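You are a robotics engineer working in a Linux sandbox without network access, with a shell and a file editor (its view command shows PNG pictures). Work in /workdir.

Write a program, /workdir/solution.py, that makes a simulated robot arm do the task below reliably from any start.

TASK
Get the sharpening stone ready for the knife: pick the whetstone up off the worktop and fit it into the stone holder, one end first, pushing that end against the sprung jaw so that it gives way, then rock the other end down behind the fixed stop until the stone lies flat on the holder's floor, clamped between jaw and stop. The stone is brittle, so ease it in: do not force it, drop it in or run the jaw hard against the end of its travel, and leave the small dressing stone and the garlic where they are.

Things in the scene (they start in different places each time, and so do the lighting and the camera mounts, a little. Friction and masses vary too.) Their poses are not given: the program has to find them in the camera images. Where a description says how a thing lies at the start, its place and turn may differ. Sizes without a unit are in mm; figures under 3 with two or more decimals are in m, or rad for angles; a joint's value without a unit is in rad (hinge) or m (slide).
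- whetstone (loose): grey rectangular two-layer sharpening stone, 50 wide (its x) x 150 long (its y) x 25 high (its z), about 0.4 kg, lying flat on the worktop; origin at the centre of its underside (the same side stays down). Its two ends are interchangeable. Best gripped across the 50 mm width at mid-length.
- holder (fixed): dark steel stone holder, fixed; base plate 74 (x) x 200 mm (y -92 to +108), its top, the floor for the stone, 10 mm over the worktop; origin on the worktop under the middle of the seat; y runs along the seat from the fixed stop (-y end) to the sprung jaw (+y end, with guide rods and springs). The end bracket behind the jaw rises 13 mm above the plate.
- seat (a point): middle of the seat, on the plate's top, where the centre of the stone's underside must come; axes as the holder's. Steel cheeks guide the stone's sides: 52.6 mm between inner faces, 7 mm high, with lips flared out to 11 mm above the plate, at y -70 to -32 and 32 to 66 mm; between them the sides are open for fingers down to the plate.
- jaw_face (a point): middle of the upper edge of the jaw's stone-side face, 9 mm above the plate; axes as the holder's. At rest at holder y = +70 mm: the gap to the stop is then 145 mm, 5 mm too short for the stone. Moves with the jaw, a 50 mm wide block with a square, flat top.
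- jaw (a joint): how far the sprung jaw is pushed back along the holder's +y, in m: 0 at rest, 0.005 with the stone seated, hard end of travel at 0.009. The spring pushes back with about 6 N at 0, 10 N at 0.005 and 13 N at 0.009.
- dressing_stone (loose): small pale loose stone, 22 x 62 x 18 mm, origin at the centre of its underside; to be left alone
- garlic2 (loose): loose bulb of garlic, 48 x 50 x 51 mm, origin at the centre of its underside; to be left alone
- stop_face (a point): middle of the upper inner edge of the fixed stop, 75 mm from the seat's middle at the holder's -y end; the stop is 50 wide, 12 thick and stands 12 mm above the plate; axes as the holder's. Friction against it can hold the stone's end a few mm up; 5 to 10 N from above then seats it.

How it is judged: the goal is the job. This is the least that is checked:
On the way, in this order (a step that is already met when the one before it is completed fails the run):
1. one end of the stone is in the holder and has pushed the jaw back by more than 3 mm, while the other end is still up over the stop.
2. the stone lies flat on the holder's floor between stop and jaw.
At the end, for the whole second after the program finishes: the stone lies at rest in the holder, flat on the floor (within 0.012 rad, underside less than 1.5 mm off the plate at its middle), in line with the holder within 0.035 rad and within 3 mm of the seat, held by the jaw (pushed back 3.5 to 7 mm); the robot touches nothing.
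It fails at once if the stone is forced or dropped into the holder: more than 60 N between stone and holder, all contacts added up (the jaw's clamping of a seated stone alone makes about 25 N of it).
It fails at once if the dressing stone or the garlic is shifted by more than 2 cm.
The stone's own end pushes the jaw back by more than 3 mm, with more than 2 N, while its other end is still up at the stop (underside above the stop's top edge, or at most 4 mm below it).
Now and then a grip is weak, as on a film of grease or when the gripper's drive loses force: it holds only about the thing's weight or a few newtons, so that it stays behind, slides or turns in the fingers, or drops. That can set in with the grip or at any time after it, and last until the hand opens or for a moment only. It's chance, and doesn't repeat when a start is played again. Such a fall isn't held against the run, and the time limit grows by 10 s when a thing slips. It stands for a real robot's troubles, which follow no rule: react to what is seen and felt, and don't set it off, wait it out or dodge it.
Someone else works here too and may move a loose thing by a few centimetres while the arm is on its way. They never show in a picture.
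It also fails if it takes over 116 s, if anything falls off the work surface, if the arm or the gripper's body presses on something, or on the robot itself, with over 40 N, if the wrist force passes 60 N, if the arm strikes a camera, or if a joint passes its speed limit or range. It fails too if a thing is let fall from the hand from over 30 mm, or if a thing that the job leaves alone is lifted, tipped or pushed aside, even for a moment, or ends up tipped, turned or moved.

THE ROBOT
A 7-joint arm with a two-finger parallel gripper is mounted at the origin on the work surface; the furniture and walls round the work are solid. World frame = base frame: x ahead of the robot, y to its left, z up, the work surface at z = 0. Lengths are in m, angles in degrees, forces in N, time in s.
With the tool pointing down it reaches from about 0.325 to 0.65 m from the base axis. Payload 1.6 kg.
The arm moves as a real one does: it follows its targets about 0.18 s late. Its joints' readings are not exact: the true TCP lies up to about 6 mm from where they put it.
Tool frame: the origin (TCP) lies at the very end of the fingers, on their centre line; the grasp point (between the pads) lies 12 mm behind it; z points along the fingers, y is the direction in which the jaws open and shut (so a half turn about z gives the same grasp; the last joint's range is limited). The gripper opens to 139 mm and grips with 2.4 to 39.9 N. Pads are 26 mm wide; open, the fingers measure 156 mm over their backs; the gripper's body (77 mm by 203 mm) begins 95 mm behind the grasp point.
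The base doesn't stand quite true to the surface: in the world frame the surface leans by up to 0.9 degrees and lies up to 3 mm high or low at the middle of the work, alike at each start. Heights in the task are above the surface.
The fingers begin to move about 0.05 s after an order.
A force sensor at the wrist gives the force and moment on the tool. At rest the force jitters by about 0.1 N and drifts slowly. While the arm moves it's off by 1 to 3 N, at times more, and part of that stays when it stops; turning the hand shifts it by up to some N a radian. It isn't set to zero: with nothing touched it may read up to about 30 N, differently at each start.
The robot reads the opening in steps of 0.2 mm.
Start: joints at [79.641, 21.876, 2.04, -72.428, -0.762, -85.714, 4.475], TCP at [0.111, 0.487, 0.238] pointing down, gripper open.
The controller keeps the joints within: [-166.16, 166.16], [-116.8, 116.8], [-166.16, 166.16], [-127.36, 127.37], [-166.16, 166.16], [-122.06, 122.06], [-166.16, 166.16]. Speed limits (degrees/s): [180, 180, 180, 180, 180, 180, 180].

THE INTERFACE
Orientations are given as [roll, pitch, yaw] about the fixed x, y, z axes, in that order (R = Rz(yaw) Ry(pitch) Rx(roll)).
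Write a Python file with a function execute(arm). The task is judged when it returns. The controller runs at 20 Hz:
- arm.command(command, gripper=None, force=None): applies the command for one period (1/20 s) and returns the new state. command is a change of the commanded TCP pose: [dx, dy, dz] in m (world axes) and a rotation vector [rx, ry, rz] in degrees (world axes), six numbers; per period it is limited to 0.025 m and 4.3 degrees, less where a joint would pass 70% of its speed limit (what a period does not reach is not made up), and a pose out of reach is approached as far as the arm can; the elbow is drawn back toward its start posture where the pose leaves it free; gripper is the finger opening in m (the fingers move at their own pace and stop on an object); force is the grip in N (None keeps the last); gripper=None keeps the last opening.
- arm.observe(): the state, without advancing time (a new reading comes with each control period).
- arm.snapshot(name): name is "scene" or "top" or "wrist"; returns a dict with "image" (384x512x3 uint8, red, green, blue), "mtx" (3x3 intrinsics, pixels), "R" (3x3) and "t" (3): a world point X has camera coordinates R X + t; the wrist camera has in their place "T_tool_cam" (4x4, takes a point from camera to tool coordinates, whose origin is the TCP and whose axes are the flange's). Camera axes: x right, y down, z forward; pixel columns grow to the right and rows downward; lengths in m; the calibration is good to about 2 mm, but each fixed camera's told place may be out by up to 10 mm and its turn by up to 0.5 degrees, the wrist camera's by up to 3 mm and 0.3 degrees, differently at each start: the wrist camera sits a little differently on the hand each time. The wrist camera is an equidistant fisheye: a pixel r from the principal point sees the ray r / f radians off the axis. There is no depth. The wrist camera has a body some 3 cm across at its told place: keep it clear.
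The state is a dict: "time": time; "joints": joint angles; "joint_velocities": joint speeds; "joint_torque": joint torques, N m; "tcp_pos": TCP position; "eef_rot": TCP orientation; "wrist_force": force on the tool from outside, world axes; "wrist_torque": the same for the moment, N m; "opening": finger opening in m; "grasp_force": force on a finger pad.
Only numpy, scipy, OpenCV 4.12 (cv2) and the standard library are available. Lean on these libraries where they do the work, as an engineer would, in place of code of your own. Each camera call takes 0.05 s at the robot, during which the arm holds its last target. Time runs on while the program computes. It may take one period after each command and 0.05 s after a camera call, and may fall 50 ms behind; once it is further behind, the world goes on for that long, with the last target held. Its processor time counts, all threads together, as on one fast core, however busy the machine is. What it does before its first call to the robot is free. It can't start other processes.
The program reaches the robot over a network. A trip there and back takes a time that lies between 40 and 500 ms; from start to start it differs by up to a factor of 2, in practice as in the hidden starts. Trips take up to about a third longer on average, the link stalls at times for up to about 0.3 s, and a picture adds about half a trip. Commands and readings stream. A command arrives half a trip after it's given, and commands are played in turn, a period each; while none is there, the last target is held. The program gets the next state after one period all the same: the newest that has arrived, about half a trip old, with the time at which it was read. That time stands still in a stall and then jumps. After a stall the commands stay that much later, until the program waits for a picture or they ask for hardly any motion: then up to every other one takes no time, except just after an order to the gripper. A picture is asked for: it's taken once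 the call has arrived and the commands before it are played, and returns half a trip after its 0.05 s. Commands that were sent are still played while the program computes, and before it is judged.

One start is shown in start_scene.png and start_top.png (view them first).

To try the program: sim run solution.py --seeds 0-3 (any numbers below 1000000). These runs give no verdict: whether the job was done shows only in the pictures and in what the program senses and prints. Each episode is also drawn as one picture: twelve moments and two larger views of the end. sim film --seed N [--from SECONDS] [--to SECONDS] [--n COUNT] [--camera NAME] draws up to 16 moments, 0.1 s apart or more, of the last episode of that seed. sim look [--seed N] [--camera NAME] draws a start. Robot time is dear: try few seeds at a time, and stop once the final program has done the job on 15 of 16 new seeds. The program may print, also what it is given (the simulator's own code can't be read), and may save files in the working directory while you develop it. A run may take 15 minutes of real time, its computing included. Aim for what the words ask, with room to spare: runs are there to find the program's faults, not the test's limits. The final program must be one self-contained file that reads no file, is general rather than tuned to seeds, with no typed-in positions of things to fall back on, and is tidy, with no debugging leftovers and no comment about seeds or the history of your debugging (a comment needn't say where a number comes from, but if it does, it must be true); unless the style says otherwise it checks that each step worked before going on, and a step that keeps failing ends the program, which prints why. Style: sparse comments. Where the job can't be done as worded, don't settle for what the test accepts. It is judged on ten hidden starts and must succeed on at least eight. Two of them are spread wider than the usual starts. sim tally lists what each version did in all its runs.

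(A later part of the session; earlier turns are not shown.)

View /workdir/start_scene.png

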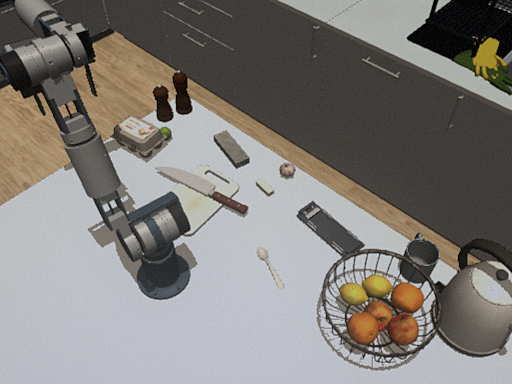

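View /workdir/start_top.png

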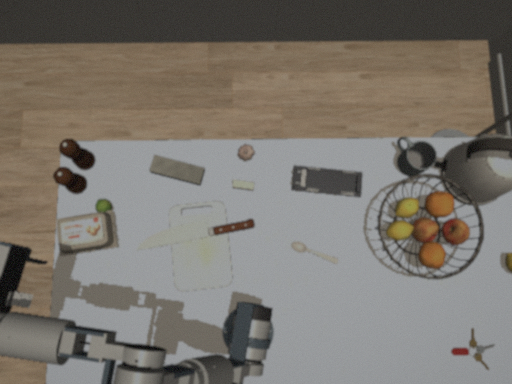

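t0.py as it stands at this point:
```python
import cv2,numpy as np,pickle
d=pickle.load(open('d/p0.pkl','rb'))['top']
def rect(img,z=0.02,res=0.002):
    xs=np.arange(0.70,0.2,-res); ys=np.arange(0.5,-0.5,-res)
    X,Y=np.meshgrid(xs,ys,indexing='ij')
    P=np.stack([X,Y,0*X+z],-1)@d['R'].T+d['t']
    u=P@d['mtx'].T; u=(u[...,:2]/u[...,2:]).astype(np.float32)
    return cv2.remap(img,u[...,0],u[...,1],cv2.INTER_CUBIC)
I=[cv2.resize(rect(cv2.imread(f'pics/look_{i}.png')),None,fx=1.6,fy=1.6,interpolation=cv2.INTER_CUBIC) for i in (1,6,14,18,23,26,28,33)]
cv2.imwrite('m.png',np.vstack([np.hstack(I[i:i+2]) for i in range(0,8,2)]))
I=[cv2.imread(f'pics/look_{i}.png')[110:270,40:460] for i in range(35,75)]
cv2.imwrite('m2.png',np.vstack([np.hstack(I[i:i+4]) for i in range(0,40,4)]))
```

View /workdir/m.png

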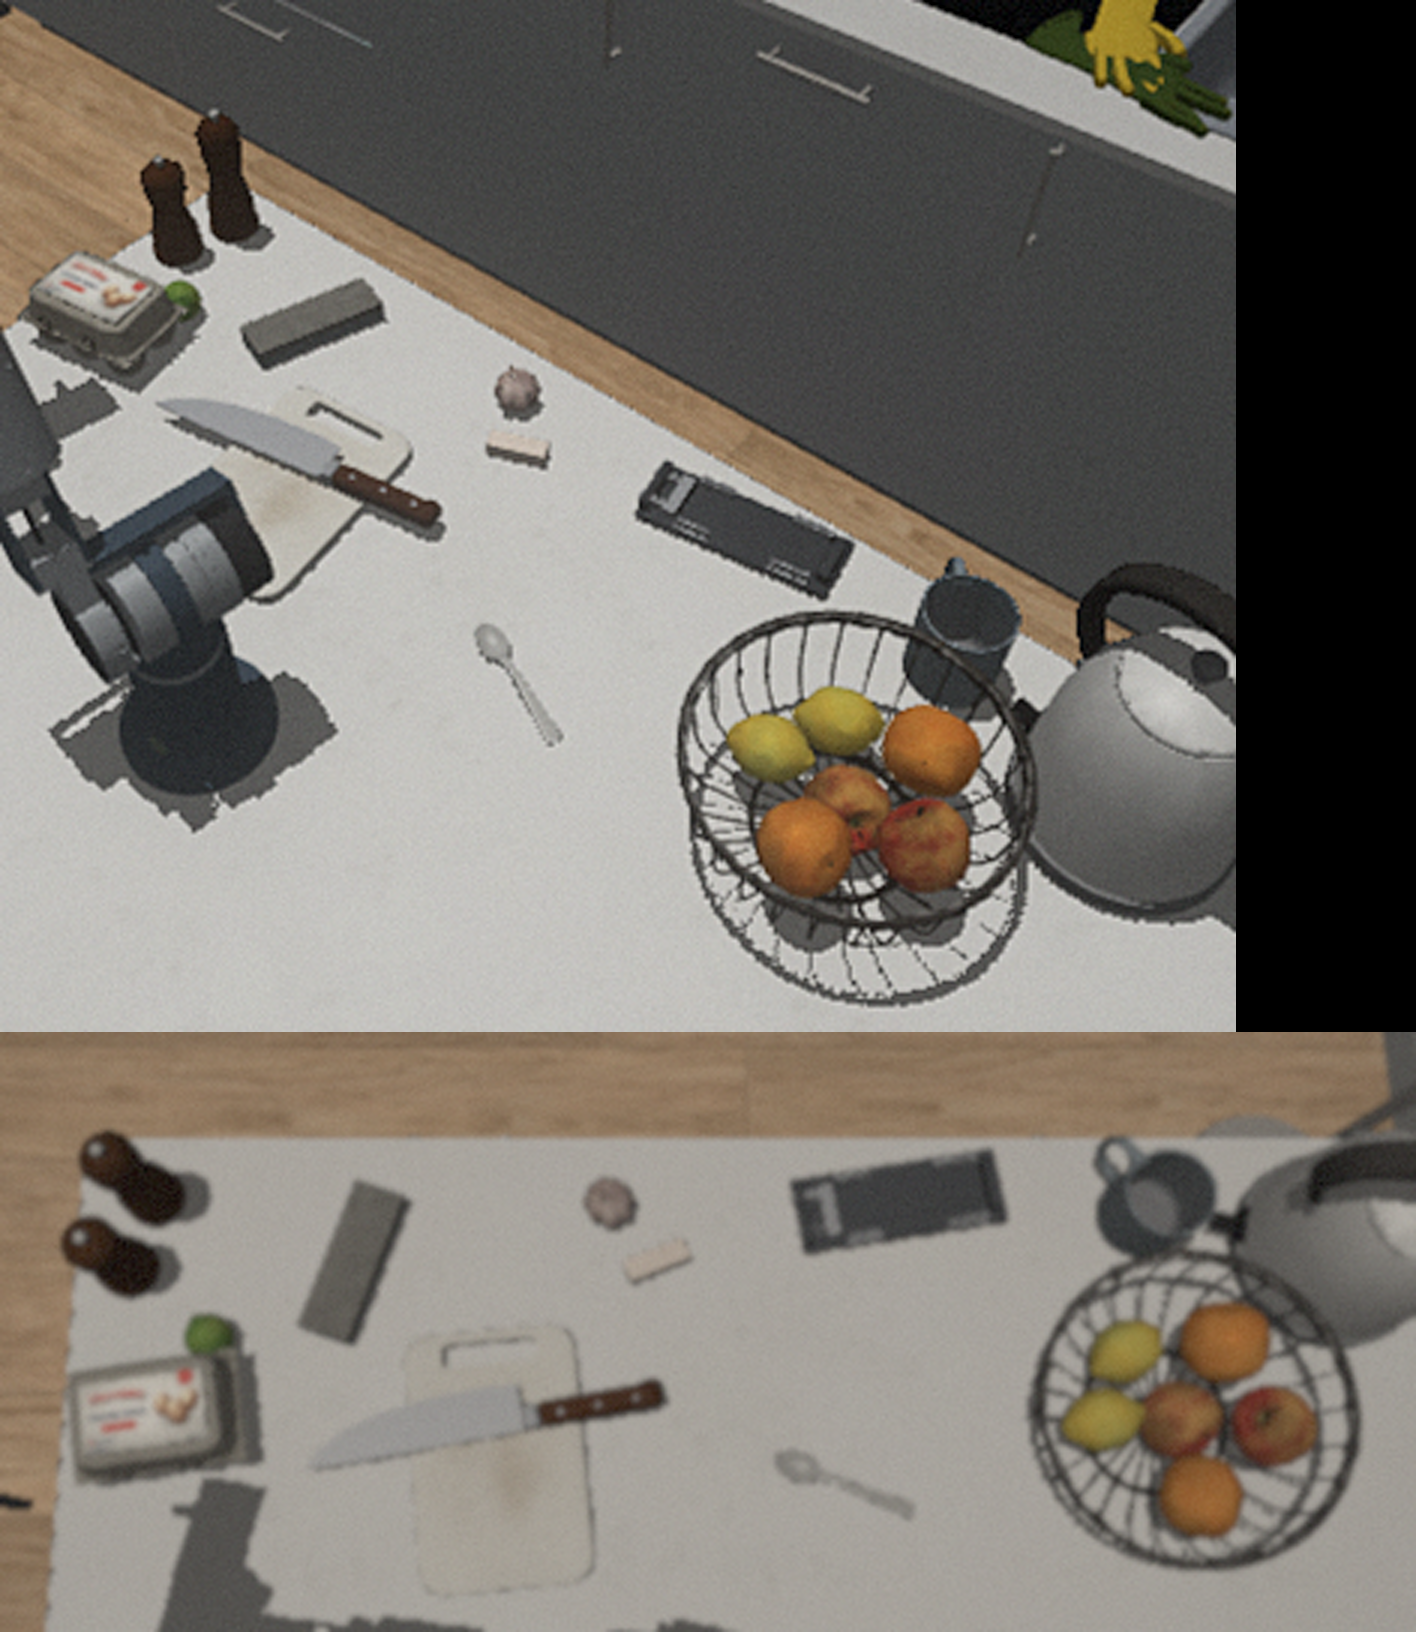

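```bash
cd /workdir; cat > t1.py <<'E'
import pickle,cv2,numpy as np
d=pickle.load(open('d/p0.pkl','rb'))
P=lambda s:s['mtx']@np.c_[s['R'],s['t']]
def tri(a,b):
    a=np.array([a[0]/3+100,a[1]/3+40]);b=np.array([b[0]/3+40,(b[1]-1032)/3+110])
    X=cv2.triangulatePoints(P(d['scene']),P(d['top']),a,b); return (X[:3]/X[3]).ravel().round(3)
print(tri((214,114),(98,1152)),tri((159,161),(79,1238)),'basket',tri((857,770),(1195,1410)),'mug',tri((968,610),(1165,1192)))
s=d['top']
def bp(u,v,z):
    r=s['R'].T@np.linalg.solve(s['mtx'],[u/3+40,(v-1032)/3+110,1]);c=-s['R'].T@s['t'];return (c+r*(z-c[2])/r[2]).round(3)
print(bp(1032,1410,.12),bp(600,1137,0),bp(600,1410,.02),bp(610,1202,.03),bp(657,1260,.018))
E
python3 t1.py
```

```text
[0.488 0.462 0.161] [0.42  0.487 0.126] basket [ 0.27  -0.485  0.095] mug [ 0.469 -0.479  0.085]
[ 0.269 -0.335  0.12 ] [0.551 0.035 0.   ] [0.282 0.035 0.02 ] [0.478 0.025 0.03 ] [ 0.424 -0.019  0.018]
```

```bash
cd /workdir; cat > vis.py <<'E'
import cv2
import numpy as np
from scipy.optimize import least_squares
from scipy.spatial.transform import Rotation

MM = 0.001
LENGTH, WIDTH, HEIGHT = 150 * MM, 50 * MM, 25 * MM


def frame(shift=(0, 0, 0), turn=(0, 0, 0)):
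    T = np.eye(4)
    T[:3, :3] = Rotation.from_rotvec(turn).as_matrix()
    T[:3, 3] = shift
    return T


def apply(T, points):
    return np.asarray(points) @ T[:3, :3].T + T[:3, 3]


def offsets(T):
    return np.r_[T[:3, 3], Rotation.from_matrix(T[:3, :3]).as_rotvec()]


class Outline:
    """Straight edges (start, end, contrast), in mm, cut into short pieces.

    Contrast is +1 if the left side is the brighter one seen from above, -1 if the right, 0 if either.
    """

    def __init__(self, edges):
        pieces, self.contrast, self.edge = [], [], []
        for index, (start, end, contrast) in enumerate(edges):
            count = max(1, round(np.linalg.norm(np.subtract(end, start)) / 16))
            pieces.append(np.linspace(start, end, count * 12).reshape(count, 12, 3) * MM)
            self.contrast += [contrast] * count
            self.edge += [index] * count
        self.points = np.concatenate(pieces)
        self.contrast, self.edge = np.array(self.contrast), np.array(self.edge)


STONE = Outline([((25, -72, 25), (25, 72, 25), 0), ((-25, -72, 25), (-25, 72, 25), 0),
                 ((-22, 75, 25), (22, 75, 25), 0), ((-22, -75, 25), (22, -75, 25), 0)])
PLATE = [((37, -86, 10), (37, 102, 10), -1), ((-37, -86, 10), (-37, 102, 10), 1)]
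JAW = [((-22, 70, 19), (22, 70, 19), 1), ((-10, 82, 19), (10, 82, 19), -1),
       ((25, 72, 19), (25, 80, 19), 1), ((-25, 72, 19), (-25, 80, 19), -1)]
ENDS = [((-22, -87, 22), (22, -87, 22), -1), ((-10, 108, 23), (10, 108, 23), 1)]
CHEEKS = [((s * 26.3, a, 10), (s * 26.3, b, 10), -s) for s in (1, -1) for a, b in ((-66, -36), (36, 62))]
HOLDER = Outline(PLATE + JAW + ENDS + CHEEKS)


class View:
    def __init__(self, shot, tool=None):
        self.image = shot["image"].astype(np.float32)
        self.mtx, self.tool = shot["mtx"], tool
        if tool is None:
            self.from_world = np.vstack([np.c_[shot["R"], shot["t"]], [0, 0, 0, 1]])
        else:
            self.from_world = np.linalg.inv(tool @ shot["T_tool_cam"])

    def project(self, points):
        p = apply(self.from_world, points)
        rays = p[..., :2] / np.maximum(p[..., 2:], 0.01)
        if self.tool is None:
            return rays @ self.mtx[:2, :2].T + self.mtx[:2, 2]
        return cv2.fisheye.distortPoints(rays.reshape(-1, 1, 2), self.mtx, np.zeros(4)).reshape(rays.shape)

    def sample(self, pixels):
        grid = pixels.reshape(len(pixels), -1, 2).astype(np.float32)
        colours = cv2.remap(self.image, grid, None, cv2.INTER_CUBIC, borderMode=cv2.BORDER_REPLICATE)
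        return colours.reshape(pixels.shape[:-1] + (3,))

    def edges(self, outline, pose, reach):
        """For each piece: the nearby image edge's pixel, its normal and its strength."""
        pixels = self.project(apply(pose, outline.points))
        along = pixels[:, -1] - pixels[:, 0]
        normal = along[:, ::-1] * [1, -1] / np.linalg.norm(along, axis=1, keepdims=True)
        steps = np.arange(-reach - 1, reach + 1.01, 0.25)
        profile = self.sample(pixels[:, :, None] + steps[:, None] * normal[:, None, None]).mean(1)
        change, steps = profile[:, 6:] - profile[:, :-6], steps[3:-3]
        signed = change.mean(2) * outline.contrast[:, None]
        response = np.where(outline.contrast[:, None] == 0, np.sqrt((change ** 2).mean(2)), signed)
        middle = response[:, 1:-1]
        peaks = (middle >= response[:, :-2]) & (middle > response[:, 2:])
        best = 1 + np.argmax(peaks * np.sqrt(middle.clip(0)) * np.exp(-0.5 * (steps[1:-1] / reach) ** 2), axis=1)
        rows = np.arange(len(best))
        a, b, c = (response[rows, best + k] for k in (-1, 0, 1))
        shift = steps[best] + 0.25 * np.clip(0.5 * (a - c) / np.minimum(a - 2 * b + c, -1e-6), -1, 1)
        strength = peaks[rows, best - 1] * np.clip((b - 2) / 5, 0, 1)
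        return pixels[:, 5:7].mean(1) + shift[:, None] * normal, normal, strength

    def fit(self, outline, guess, spread, reaches=(5, 3, 1.5, 1.5)):
        """Pose that lays the outline on the image's edges, and each edge's support (0 to 1)."""
        centres = outline.points[:, 5:7].mean(1)
        x = np.zeros(6)
        for reach in reaches:
            found, normal, strength = self.edges(outline, guess @ frame(*np.split(x * spread, 2)), reach)

            def miss(x):
                pose = guess @ frame(*np.split(x * spread, 2))
                return ((self.project(apply(pose, centres)) - found) * normal).sum(1)

            x = least_squares(lambda x: np.r_[miss(x) * strength, 0.25 * x], x, loss="cauchy",
                              f_scale=reach / 4, max_nfev=10, ftol=1e-3).x
        good = strength * np.exp(-0.5 * (miss(x) / 0.6) ** 2)
        self.miss = miss(x)
        return guess @ frame(*np.split(x * spread, 2)), np.bincount(outline.edge, good) / np.bincount(outline.edge)


def spread(x, y, z, pitch, roll, yaw):
    return np.r_[np.array([x, y, z]) * MM, np.radians([pitch, roll, yaw])]
E
cat > t2.py <<'E'
from vis import *
import pickle,glob,time
np.set_printoptions(precision=2,suppress=True,linewidth=200)
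def tool(st):
    T=np.eye(4);T[:3,:3]=Rotation.from_euler('xyz',st['eef_rot'],degrees=True).as_matrix();T[:3,3]=st['tcp_pos'];return T
def show(T):
    o=offsets(T); return np.r_[o[:3]*1000,Rotation.from_matrix(T[:3,:3]).as_euler('xyz',degrees=True)]
def draw(v,O,T):
    im=cv2.resize(np.uint8(np.clip((v.image[...,::-1]/160)**.7*255,0,255)),None,fx=4,fy=4,interpolation=cv2.INTER_CUBIC)
    for p in v.project(apply(T,O.points[:,::3])).reshape(-1,2): cv2.circle(im,tuple(np.int32(p*4+2)),1,(0,0,255),-1)
    return im[280:1320,740:1300]
if __name__=='__main__':
  I=[]
  for f in sorted(glob.glob('d/p1_*')):
    d=pickle.load(open(f,'rb')); h=d['H']
    T=frame([h[1],h[2],0],[0,0,np.radians((h[3]+90)%180-90)])@frame([0,-.008,0])
    for tag,w,st in d['views'][:2]:
        v=View(w,tool(st)); t=time.time()
        T,s=v.fit(HOLDER,T,spread(10,10,5,1,1,3),(10,6,3,1.5,1.5))
        print(show(T),s,time.time()-t); print('   ',np.bincount(HOLDER.edge,v.miss)/np.bincount(HOLDER.edge))
    I.append(draw(v,HOLDER,T))
    h=d['S'];T=frame([h[1],h[2],0],[0,0,np.radians(h[3])])
    for tag,w,st in d['views'][2:]:
        v=View(w,tool(st)); t=time.time()
        T,s=v.fit(STONE,T,spread(10,10,5,1,1,3),(10,6,3,1.5,1.5))
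        print('S',show(T),s,time.time()-t,np.bincount(STONE.edge,v.miss)/np.bincount(STONE.edge))
  cv2.imwrite('m.png',np.hstack(I))
E
python3 t2.py
```

View /workdir/m.png

```text
[ 401.8  -211.15   -2.98   -1.05    0.21   -5.48] [0.98 0.99 1.   0.16 0.92 0.97 0.99 0.13 0.42 0.69 0.47 0.37] 0.09019088745117188
    [-0.03  0.02  0.01 -1.14 -0.25  0.15 -0.02  1.21  0.81  0.51 -0.75 -0.87]
[ 402.49 -210.64   -3.46   -1.46    0.67   -5.45] [0.96 0.97 0.98 0.14 0.98 0.94 0.98 0.   0.49 0.13 0.22 0.06] 0.053812265396118164
    [-0.09  0.07 -0.02 -1.19 -0.12  0.22  0.1   1.7   0.73  1.25 -1.1  -1.42]
S [566.02 -31.28   0.85   3.91   0.11   0.46] [0.45 0.99 0.22 0.02] 0.06112813949584961 [-0.04 -0.02  0.76 -0.18]
S [567.28 -27.41  10.01  -1.45  -0.14   0.95] [0.58 0.99 0.1  0.12] 0.07017064094543457 [ 0.11 -0.02  0.01  0.19]
[ 444.97 -146.88   -5.78   -0.49    1.06   12.36] [0.96 0.99 0.99 0.42 1.   0.82 0.99 0.09 0.96 0.81 0.94 0.94] 0.04384756088256836
    [-0.06  0.03  0.02 -0.79 -0.02  0.37 -0.    1.31  0.15  0.36 -0.2  -0.21]
[ 445.84 -147.11   -5.75   -0.77    1.42   12.36] [0.97 0.98 1.   0.04 1.   0.93 0.99 0.04 0.3  0.09 0.94 0.6 ] 0.03644609451293945
    [-0.07  0.06 -0.04 -1.5   0.01  0.24  0.06  1.5   1.    1.33 -0.21 -0.61]
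S [436.67 194.96   1.29  -1.    16.17 -32.06] [0.99 0.96 0.98 0.78] 0.06412982940673828 [-0.01  0.04 -0.02  0.03]
S [439.81 193.47  -5.63   0.08   5.48 -31.78] [0.98 0.97 1.   0.99] 0.05500483512878418 [ 0.    0.    0.01 -0.01]
[ 478.17 -256.44   -4.37   -0.61    0.46   10.01] [0.97 0.98 0.97 0.86 1.   0.74 1.   0.09 0.86 0.56 0.96 0.47] 0.052146196365356445
    [-0.08  0.04  0.02 -0.33 -0.03  0.47  0.02  1.32  0.32  0.65 -0.15 -0.76]
[ 479.04 -256.51   -4.59   -1.09    0.3    10.06] [0.94 0.93 0.99 0.25 0.92 0.62 0.96 0.   0.98 0.15 0.98 0.08] 0.0394899845123291
    [-0.11  0.11 -0.04 -1.   -0.24  0.59  0.15  1.74  0.12  1.18 -0.11 -1.34]
S [ 414.67  267.81    2.15   -7.24    0.18 -107.98] [0.6  0.97 0.99 0.99] 0.05667686462402344 [ 0.03 -0.01 -0.    0.  ]
S [ 416.6   268.5    -8.49   -0.47   -0.65 -108.32] [0.8  0.98 0.97 0.99] 0.051398515701293945 [-0.21  0.02 -0.04  0.01]
```

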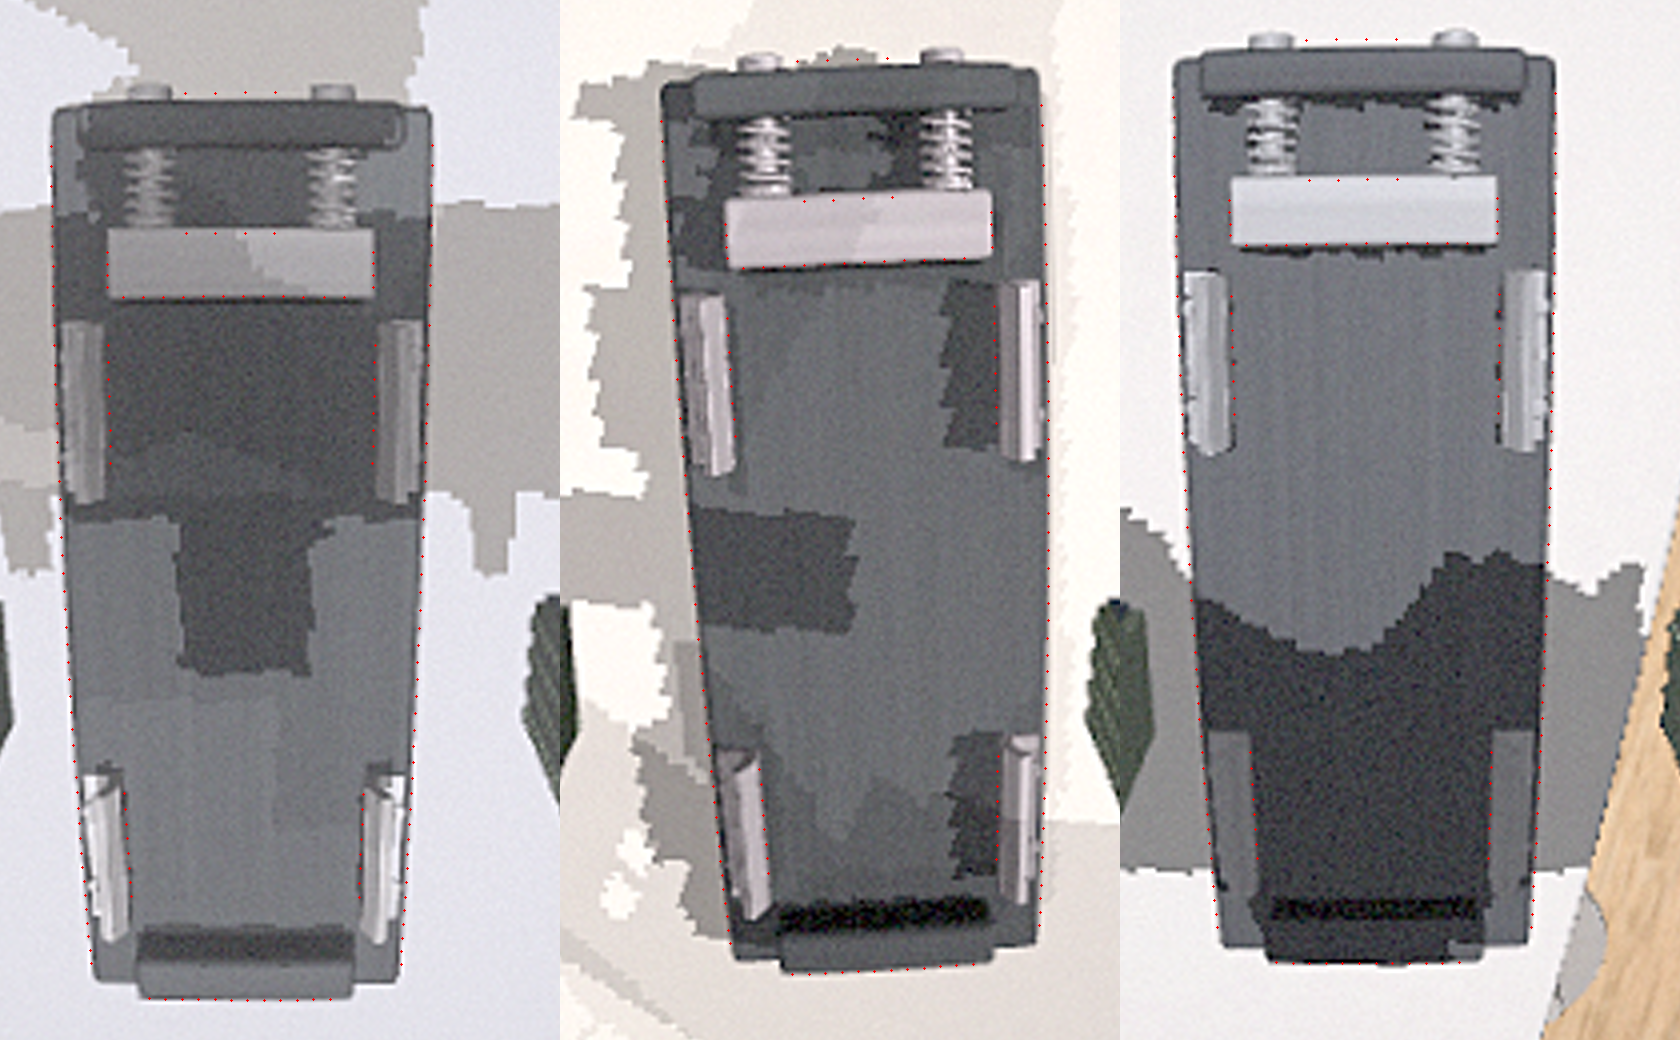

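```bash
cd /workdir; python3 - <<'E'
s=open('vis.py').read()
s=s.replace("((-10, 82, 19), (10, 82, 19), -1)","((-10, 82.4, 19), (10, 82.4, 19), -1)").replace("((-22, 70, 19), (22, 70, 19), 1)","((-22, 69.7, 19), (22, 69.7, 19), 1)").replace("108, 23), (10, 108, 23)","106.5, 23), (10, 106.5, 23)")
s=s.replace("HOLDER = Outline(PLATE + JAW + ENDS + CHEEKS)","HOLDER = Outline(PLATE + JAW + ENDS)")
a=s.index("            x = least_squares"); b=s.index("        good =")
s=s[:a]+'''            def residuals(x):
                scale = reach / 4
                return np.r_[strength * scale * np.arctan(miss(x) / scale), 0.3 * x]

            x = least_squares(residuals, x, method="lm", max_nfev=60, ftol=1e-3).x
'''+s[b:]
s=s.replace('''

def spread(''','''
    def rectangles(self, width, length, centre, radius, cell, allowed=None, count=4):
        """Level poses of the best plain rectangles of this size in the plane through centre."""
        n = int(2 * (radius + length / 2) / cell)
        axis = (np.arange(n) - n / 2) * cell
        ground = np.stack(np.broadcast_arrays(axis, axis[:, None], 0.0), -1) + centre
        image = np.log(self.sample(self.project(ground)).clip(0) + 8)
        mask = np.linalg.norm(ground - centre, axis=2) < radius
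        mask = np.uint8(mask & allowed(ground) if allowed else mask)
        w, l = width / cell, length / cell
        found = []
        for angle in range(0, 180, 4):
            turn = cv2.getRotationMatrix2D((n / 2, n / 2), angle, 1)
            rows, cols = np.nonzero(cv2.warpAffine(mask, turn, (n, n), flags=cv2.INTER_NEAREST))
            turned = cv2.warpAffine(image, turn, (n, n), borderMode=cv2.BORDER_REPLICATE)

            def step(size, shift):
                smooth = cv2.blur(turned, size)
                change = np.roll(smooth, shift, (0, 1)) - np.roll(smooth, np.negative(shift), (0, 1))
                change = np.sqrt(cv2.transform(change * change, np.full((1, 3), 1 / 3)))
                return change / (change + 0.08)

            def at(values, dx, dy):
                return values[(rows + round(dy)) % n, (cols + round(dx)) % n]

            side, end = step((1, int(l / 3) | 1), (0, 1)), step((int(w - 2) | 1, 1), (1, 0))
            sides = [sum(at(side, s * w / 2, k * l / 3) for k in (-1, 0, 1)) / 3 for s in (-1, 1)]
            ends = [at(end, 0, s * l / 2) for s in (-1, 1)]
            inside = at(cv2.blur(side + end, (int(w - 6) | 1, int(l - 6) | 1)), 0, 0)
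            score = np.prod(sides + ends, axis=0) ** 0.25 - 0.5 * inside
            for _ in range(count):
                k = np.argmax(score)
                x, y = (cv2.invertAffineTransform(turn) @ [cols[k], rows[k], 1] - n / 2) * cell
                found.append((score[k], frame([centre[0] + x, centre[1] + y, 0], [0, 0, np.radians(angle)])))
                score[np.hypot(rows - rows[k], cols - cols[k]) < w] = -1
        best = []
        for score, pose in sorted(found, key=lambda item: -item[0]):
            if all(np.linalg.norm(pose[:3, 3] - other[:3, 3]) > width / 2 for _,other in best):
                best.append((score,pose))
        return best[:count]


def spread(''')
open('vis.py','w').write(s)
E
python3 t2.py
cat > t3.py <<'E'
from vis import *
import pickle,time
cv2.setNumThreads(1)
d=pickle.load(open('d/p0.pkl','rb'))['top']
I=[]
reach=lambda p:(np.hypot(p[...,0],p[...,1])<0.66)&(np.hypot(p[...,0],p[...,1])>0.33)&(p[...,0]>0.28)
for i in list(range(1,9))+list(range(11,75)):
    im=cv2.imread(f'pics/look_{i}.png'); d['image']=im[...,::-1].copy(); v=View(d)
    t=time.time()
    H=v.rectangles(0.074,0.2,[.45,0,.012],.42,.0036,reach); S=v.rectangles(0.05,0.15,[.45,0,.022],.42,.0036,reach)
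    S=[s for s in S if np.linalg.norm(s[1][:3,3]-H[0][1][:3,3])>0.09]
    print(i,round(time.time()-t,2),[round(float(h[0]),2) for h in H],[round(float(h[0]),2) for h in S])
    for f,w,l,col in((H[0],.074,.2,(0,0,255)),(S[0],.05,.15,(0,255,0))):
        u=v.project(apply(f[1],np.array([[-w,-l,.04],[w,-l,.04],[w,l,.04],[-w,l,.04]])/2))
        cv2.polylines(im,[np.int32(u*16)],True,col,1,cv2.LINE_AA,4)
    I.append(im[120:250,90:420])
cv2.imwrite('m.png',np.vstack([np.hstack(I[i:i+6]) for i in range(0,72,6)]))
E
python3 t3.py
```

View /workdir/m.png

```text
[ 401.83 -210.94   -2.96   -1.25    0.08   -5.47] [0.98 0.99 1.   0.72 0.94 0.96 0.99 1.  ] 0.053124427795410156
    [-0.03  0.02 -0.   -0.48 -0.21  0.18  0.06  0.03]
[ 402.52 -210.42   -3.45   -1.61    0.43   -5.45] [0.96 0.96 0.98 0.89 1.   0.93 0.95 1.  ] 0.044352054595947266
    [-0.08  0.07 -0.03 -0.28 -0.01  0.23  0.17  0.01]
S [567.55 -32.93  18.81   0.13  -0.01   0.71] [0.57 0.98 0.22 0.  ] 0.06787514686584473 [ 0.2  -0.06  0.37 -0.28]
S [567.66 -48.93  11.56  -0.35  -0.16   0.75] [0.43 0.99 0.14 0.45] 0.06755232810974121 [0.27 0.02 0.   0.17]
[ 444.98 -146.72   -5.83   -0.75    0.72   12.37] [0.96 0.99 0.99 0.95 1.   0.81 0.98 0.98] 0.05594611167907715
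    [-0.06  0.02 -0.02 -0.19  0.06  0.39  0.05  0.11]
[ 445.8  -146.84   -5.68   -0.95    1.38   12.36] [0.96 0.98 1.   0.67 1.   0.94 0.97 0.99] 0.05149340629577637
    [-0.1   0.05  0.01 -0.54  0.05  0.22  0.11 -0.09]
S [441.61 192.2   -2.99  -0.35  -0.05 -31.78] [0.98 0.91 0.98 0.46] 0.07042384147644043 [-0.    0.09 -0.01 -0.29]
S [441.32 192.1   -6.47  -0.72   0.31 -31.83] [0.97 0.95 1.   0.6 ] 0.05127143859863281 [-0.06  0.09 -0.03 -0.16]
[ 478.17 -256.37   -4.43   -0.73    0.25   10.01] [0.98 0.98 0.95 0.97 1.   0.72 1.   1.  ] 0.0571293830871582
    [-0.06  0.04 -0.14  0.15  0.05  0.48  0.05  0.  ]
[ 479.02 -256.28   -4.57   -1.24   -0.03   10.06] [0.94 0.92 0.99 0.98 0.97 0.57 0.92 1.  ] 0.0494847297668457
    [-0.1   0.11 -0.07 -0.11 -0.14  0.64  0.23  0.03]
S [ 418.2   267.37   -9.71    0.74   -0.14 -108.73] [0.91 0.93 0.97 0.99] 0.0802152156829834 [-0.03  0.05  0.05 -0.01]
S [ 416.71  268.48   -8.8    -0.13   -0.62 -108.33] [0.81 0.96 0.97 0.99] 0.05913090705871582 [-0.15 -0.05  0.01 -0.02]
1 1.34 [0.63, 0.41, 0.37, 0.35] [0.7, 0.42]
2 1.34 [0.67, 0.38, 0.37, 0.35] [0.68, 0.4]
3 1.14 [0.62, 0.36, 0.36, 0.35] [0.66, 0.41, 0.4]
4 1.12 [0.64, 0.41, 0.4, 0.35] [0.7, 0.5, 0.44]
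5 1.1 [0.64, 0.43, 0.43, 0.41] [0.67, 0.46, 0.43]
6 1.11 [0.61, 0.41, 0.38, 0.37] [0.58, 0.47, 0.39]
7 1.09 [0.61, 0.35, 0.33, 0.3] [0.62, 0.36]
8 1.11 [0.65, 0.42, 0.36, 0.34] [0.61, 0.35]
11 1.03 [0.61, 0.44, 0.42, 0.4] [0.66, 0.49]
12 1.18 [0.64, 0.47, 0.34, 0.34] [0.66, 0.54, 0.42]
13 1.03 [0.64, 0.45, 0.37, 0.32] [0.71, 0.43]
14 1.09 [0.62, 0.44, 0.38, 0.37] [0.66, 0.5]
15 1.14 [0.6, 0.41, 0.39, 0.33] [0.66, 0.39, 0.39]
16 1.12 [0.66, 0.36, 0.35, 0.32] [0.68, 0.4]
17 1.05 [0.61, 0.41, 0.41, 0.39] [0.69, 0.44]
18 1.1 [0.62, 0.35, 0.33, 0.3] [0.53, 0.43]
19 1.18 [0.61, 0.39, 0.38, 0.35] [0.58, 0.44, 0.42]
20 1.15 [0.65, 0.43, 0.39, 0.36] [0.66, 0.43]
21 1.12 [0.58, 0.37, 0.36, 0.35] [0.74, 0.44, 0.39]
22 1.25 [0.62, 0.4, 0.37, 0.36] [0.75, 0.4, 0.39]
23 1.1 [0.55, 0.44, 0.39, 0.36] [0.62, 0.42]
24 1.23 [0.65, 0.4, 0.35, 0.34] [0.66, 0.48]
25 1.02 [0.6, 0.42, 0.38, 0.31] [0.66, 0.48]
26 1.1 [0.58, 0.44, 0.42, 0.38] [0.59, 0.53, 0.46]
27 1.03 [0.63, 0.38, 0.32, 0.32] [0.6, 0.46]
28 1.14 [0.62, 0.41, 0.32, 0.32] [0.59, 0.38, 0.36]
29 1.05 [0.64, 0.38, 0.37, 0.35] [0.69, 0.36]
30 1.21 [0.62, 0.41, 0.39, 0.35] [0.66, 0.41]
31 1.4 [0.6, 0.39, 0.38, 0.38] [0.72, 0.47]
32 1.21 [0.6, 0.42, 0.38, 0.35] [0.66, 0.48, 0.42]
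33 1.17 [0.6, 0.49, 0.41, 0.35] [0.69, 0.47]
34 1.32 [0.63, 0.41, 0.39, 0.39] [0.71, 0.53, 0.47]
35 1.07 [0.61, 0.42, 0.41, 0.4] [0.66, 0.37]
36 1.15 [0.62, 0.39, 0.31, 0.31] [0.55, 0.42]
37 1.06 [0.63, 0.43, 0.34, 0.33] [0.67, 0.36]
38 1.11 [0.66, 0.39, 0.34, 0.34] [0.72, 0.42]
39 1.07 [0.63, 0.34, 0.34, 0.32] [0.67, 0.47]
40 1.18 [0.63, 0.4, 0.38, 0.35] [0.63, 0.55, 0.43]
41 1.0 [0.63, 0.4, 0.35, 0.35] [0.63, 0.46]
42 0.96 [0.59, 0.36, 0.36, 0.34] [0.68, 0.44, 0.4]
43 0.93 [0.66, 0.39, 0.38, 0.36] [0.64, 0.4]
44 0.96 [0.64, 0.41, 0.37, 0.33] [0.73, 0.43, 0.4]
45 1.04 [0.63, 0.34, 0.33, 0.31] [0.65, 0.36, 0.35]
46 0.98 [0.63, 0.4, 0.38, 0.38] [0.66, 0.37]
47 1.01 [0.61, 0.51, 0.39, 0.38] [0.65, 0.4]
48 0.97 [0.61, 0.4, 0.4, 0.39] [0.72, 0.48, 0.37]
49 0.97 [0.65, 0.35, 0.34, 0.34] [0.6, 0.42]
50 0.96 [0.61, 0.46, 0.4, 0.38] [0.71, 0.47, 0.46]
51 1.0 [0.61, 0.39, 0.38, 0.34] [0.73, 0.43, 0.39]
52 0.98 [0.62, 0.43, 0.4, 0.36] [0.67, 0.38, 0.38]
53 0.94 [0.62, 0.44, 0.4, 0.34] [0.62, 0.4, 0.39]
54 0.91 [0.63, 0.39, 0.38, 0.37] [0.6, 0.42]
55 0.89 [0.55, 0.35, 0.34, 0.29] [0.46, 0.41]
56 0.92 [0.61, 0.43, 0.41, 0.39] [0.73, 0.47, 0.45]
57 0.94 [0.63, 0.47, 0.32, 0.3] [0.63, 0.45, 0.43]
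58 0.99 [0.65, 0.38, 0.37, 0.35] [0.7, 0.44, 0.37]
59 0.99 [0.61, 0.37, 0.37, 0.35] [0.63, 0.36]
60 0.88 [0.6, 0.49, 0.37, 0.33] [0.67, 0.49]
61 0.97 [0.65, 0.36, 0.33, 0.32] [0.66, 0.38]
62 1.27 [0.6, 0.36, 0.33, 0.33] [0.63, 0.43]
63 0.93 [0.67, 0.38, 0.33, 0.33] [0.55, 0.42, 0.38]
64 1.08 [0.63, 0.42, 0.41, 0.34] [0.65, 0.39]
65 1.02 [0.61, 0.36, 0.36, 0.31] [0.55, 0.43, 0.41]
66 1.13 [0.65, 0.35, 0.35, 0.33] [0.67, 0.5, 0.44]
67 1.09 [0.63, 0.35, 0.32, 0.31] [0.62, 0.41, 0.38]
68 0.99 [0.61, 0.4, 0.4, 0.39] [0.67, 0.47]
69 0.94 [0.61, 0.4, 0.38, 0.33] [0.69, 0.49, 0.49]
70 0.9 [0.61, 0.4, 0.39, 0.36] [0.66, 0.42, 0.36]
71 0.95 [0.59, 0.34, 0.31, 0.31] [0.67, 0.39, 0.33]
72 0.91 [0.64, 0.41, 0.38, 0.37] [0.62, 0.43]
73 1.06 [0.54, 0.42, 0.39, 0.35] [0.71, 0.43, 0.4]
74 1.07 [0.61, 0.38, 0.35, 0.34] [0.67, 0.4, 0.35]
```

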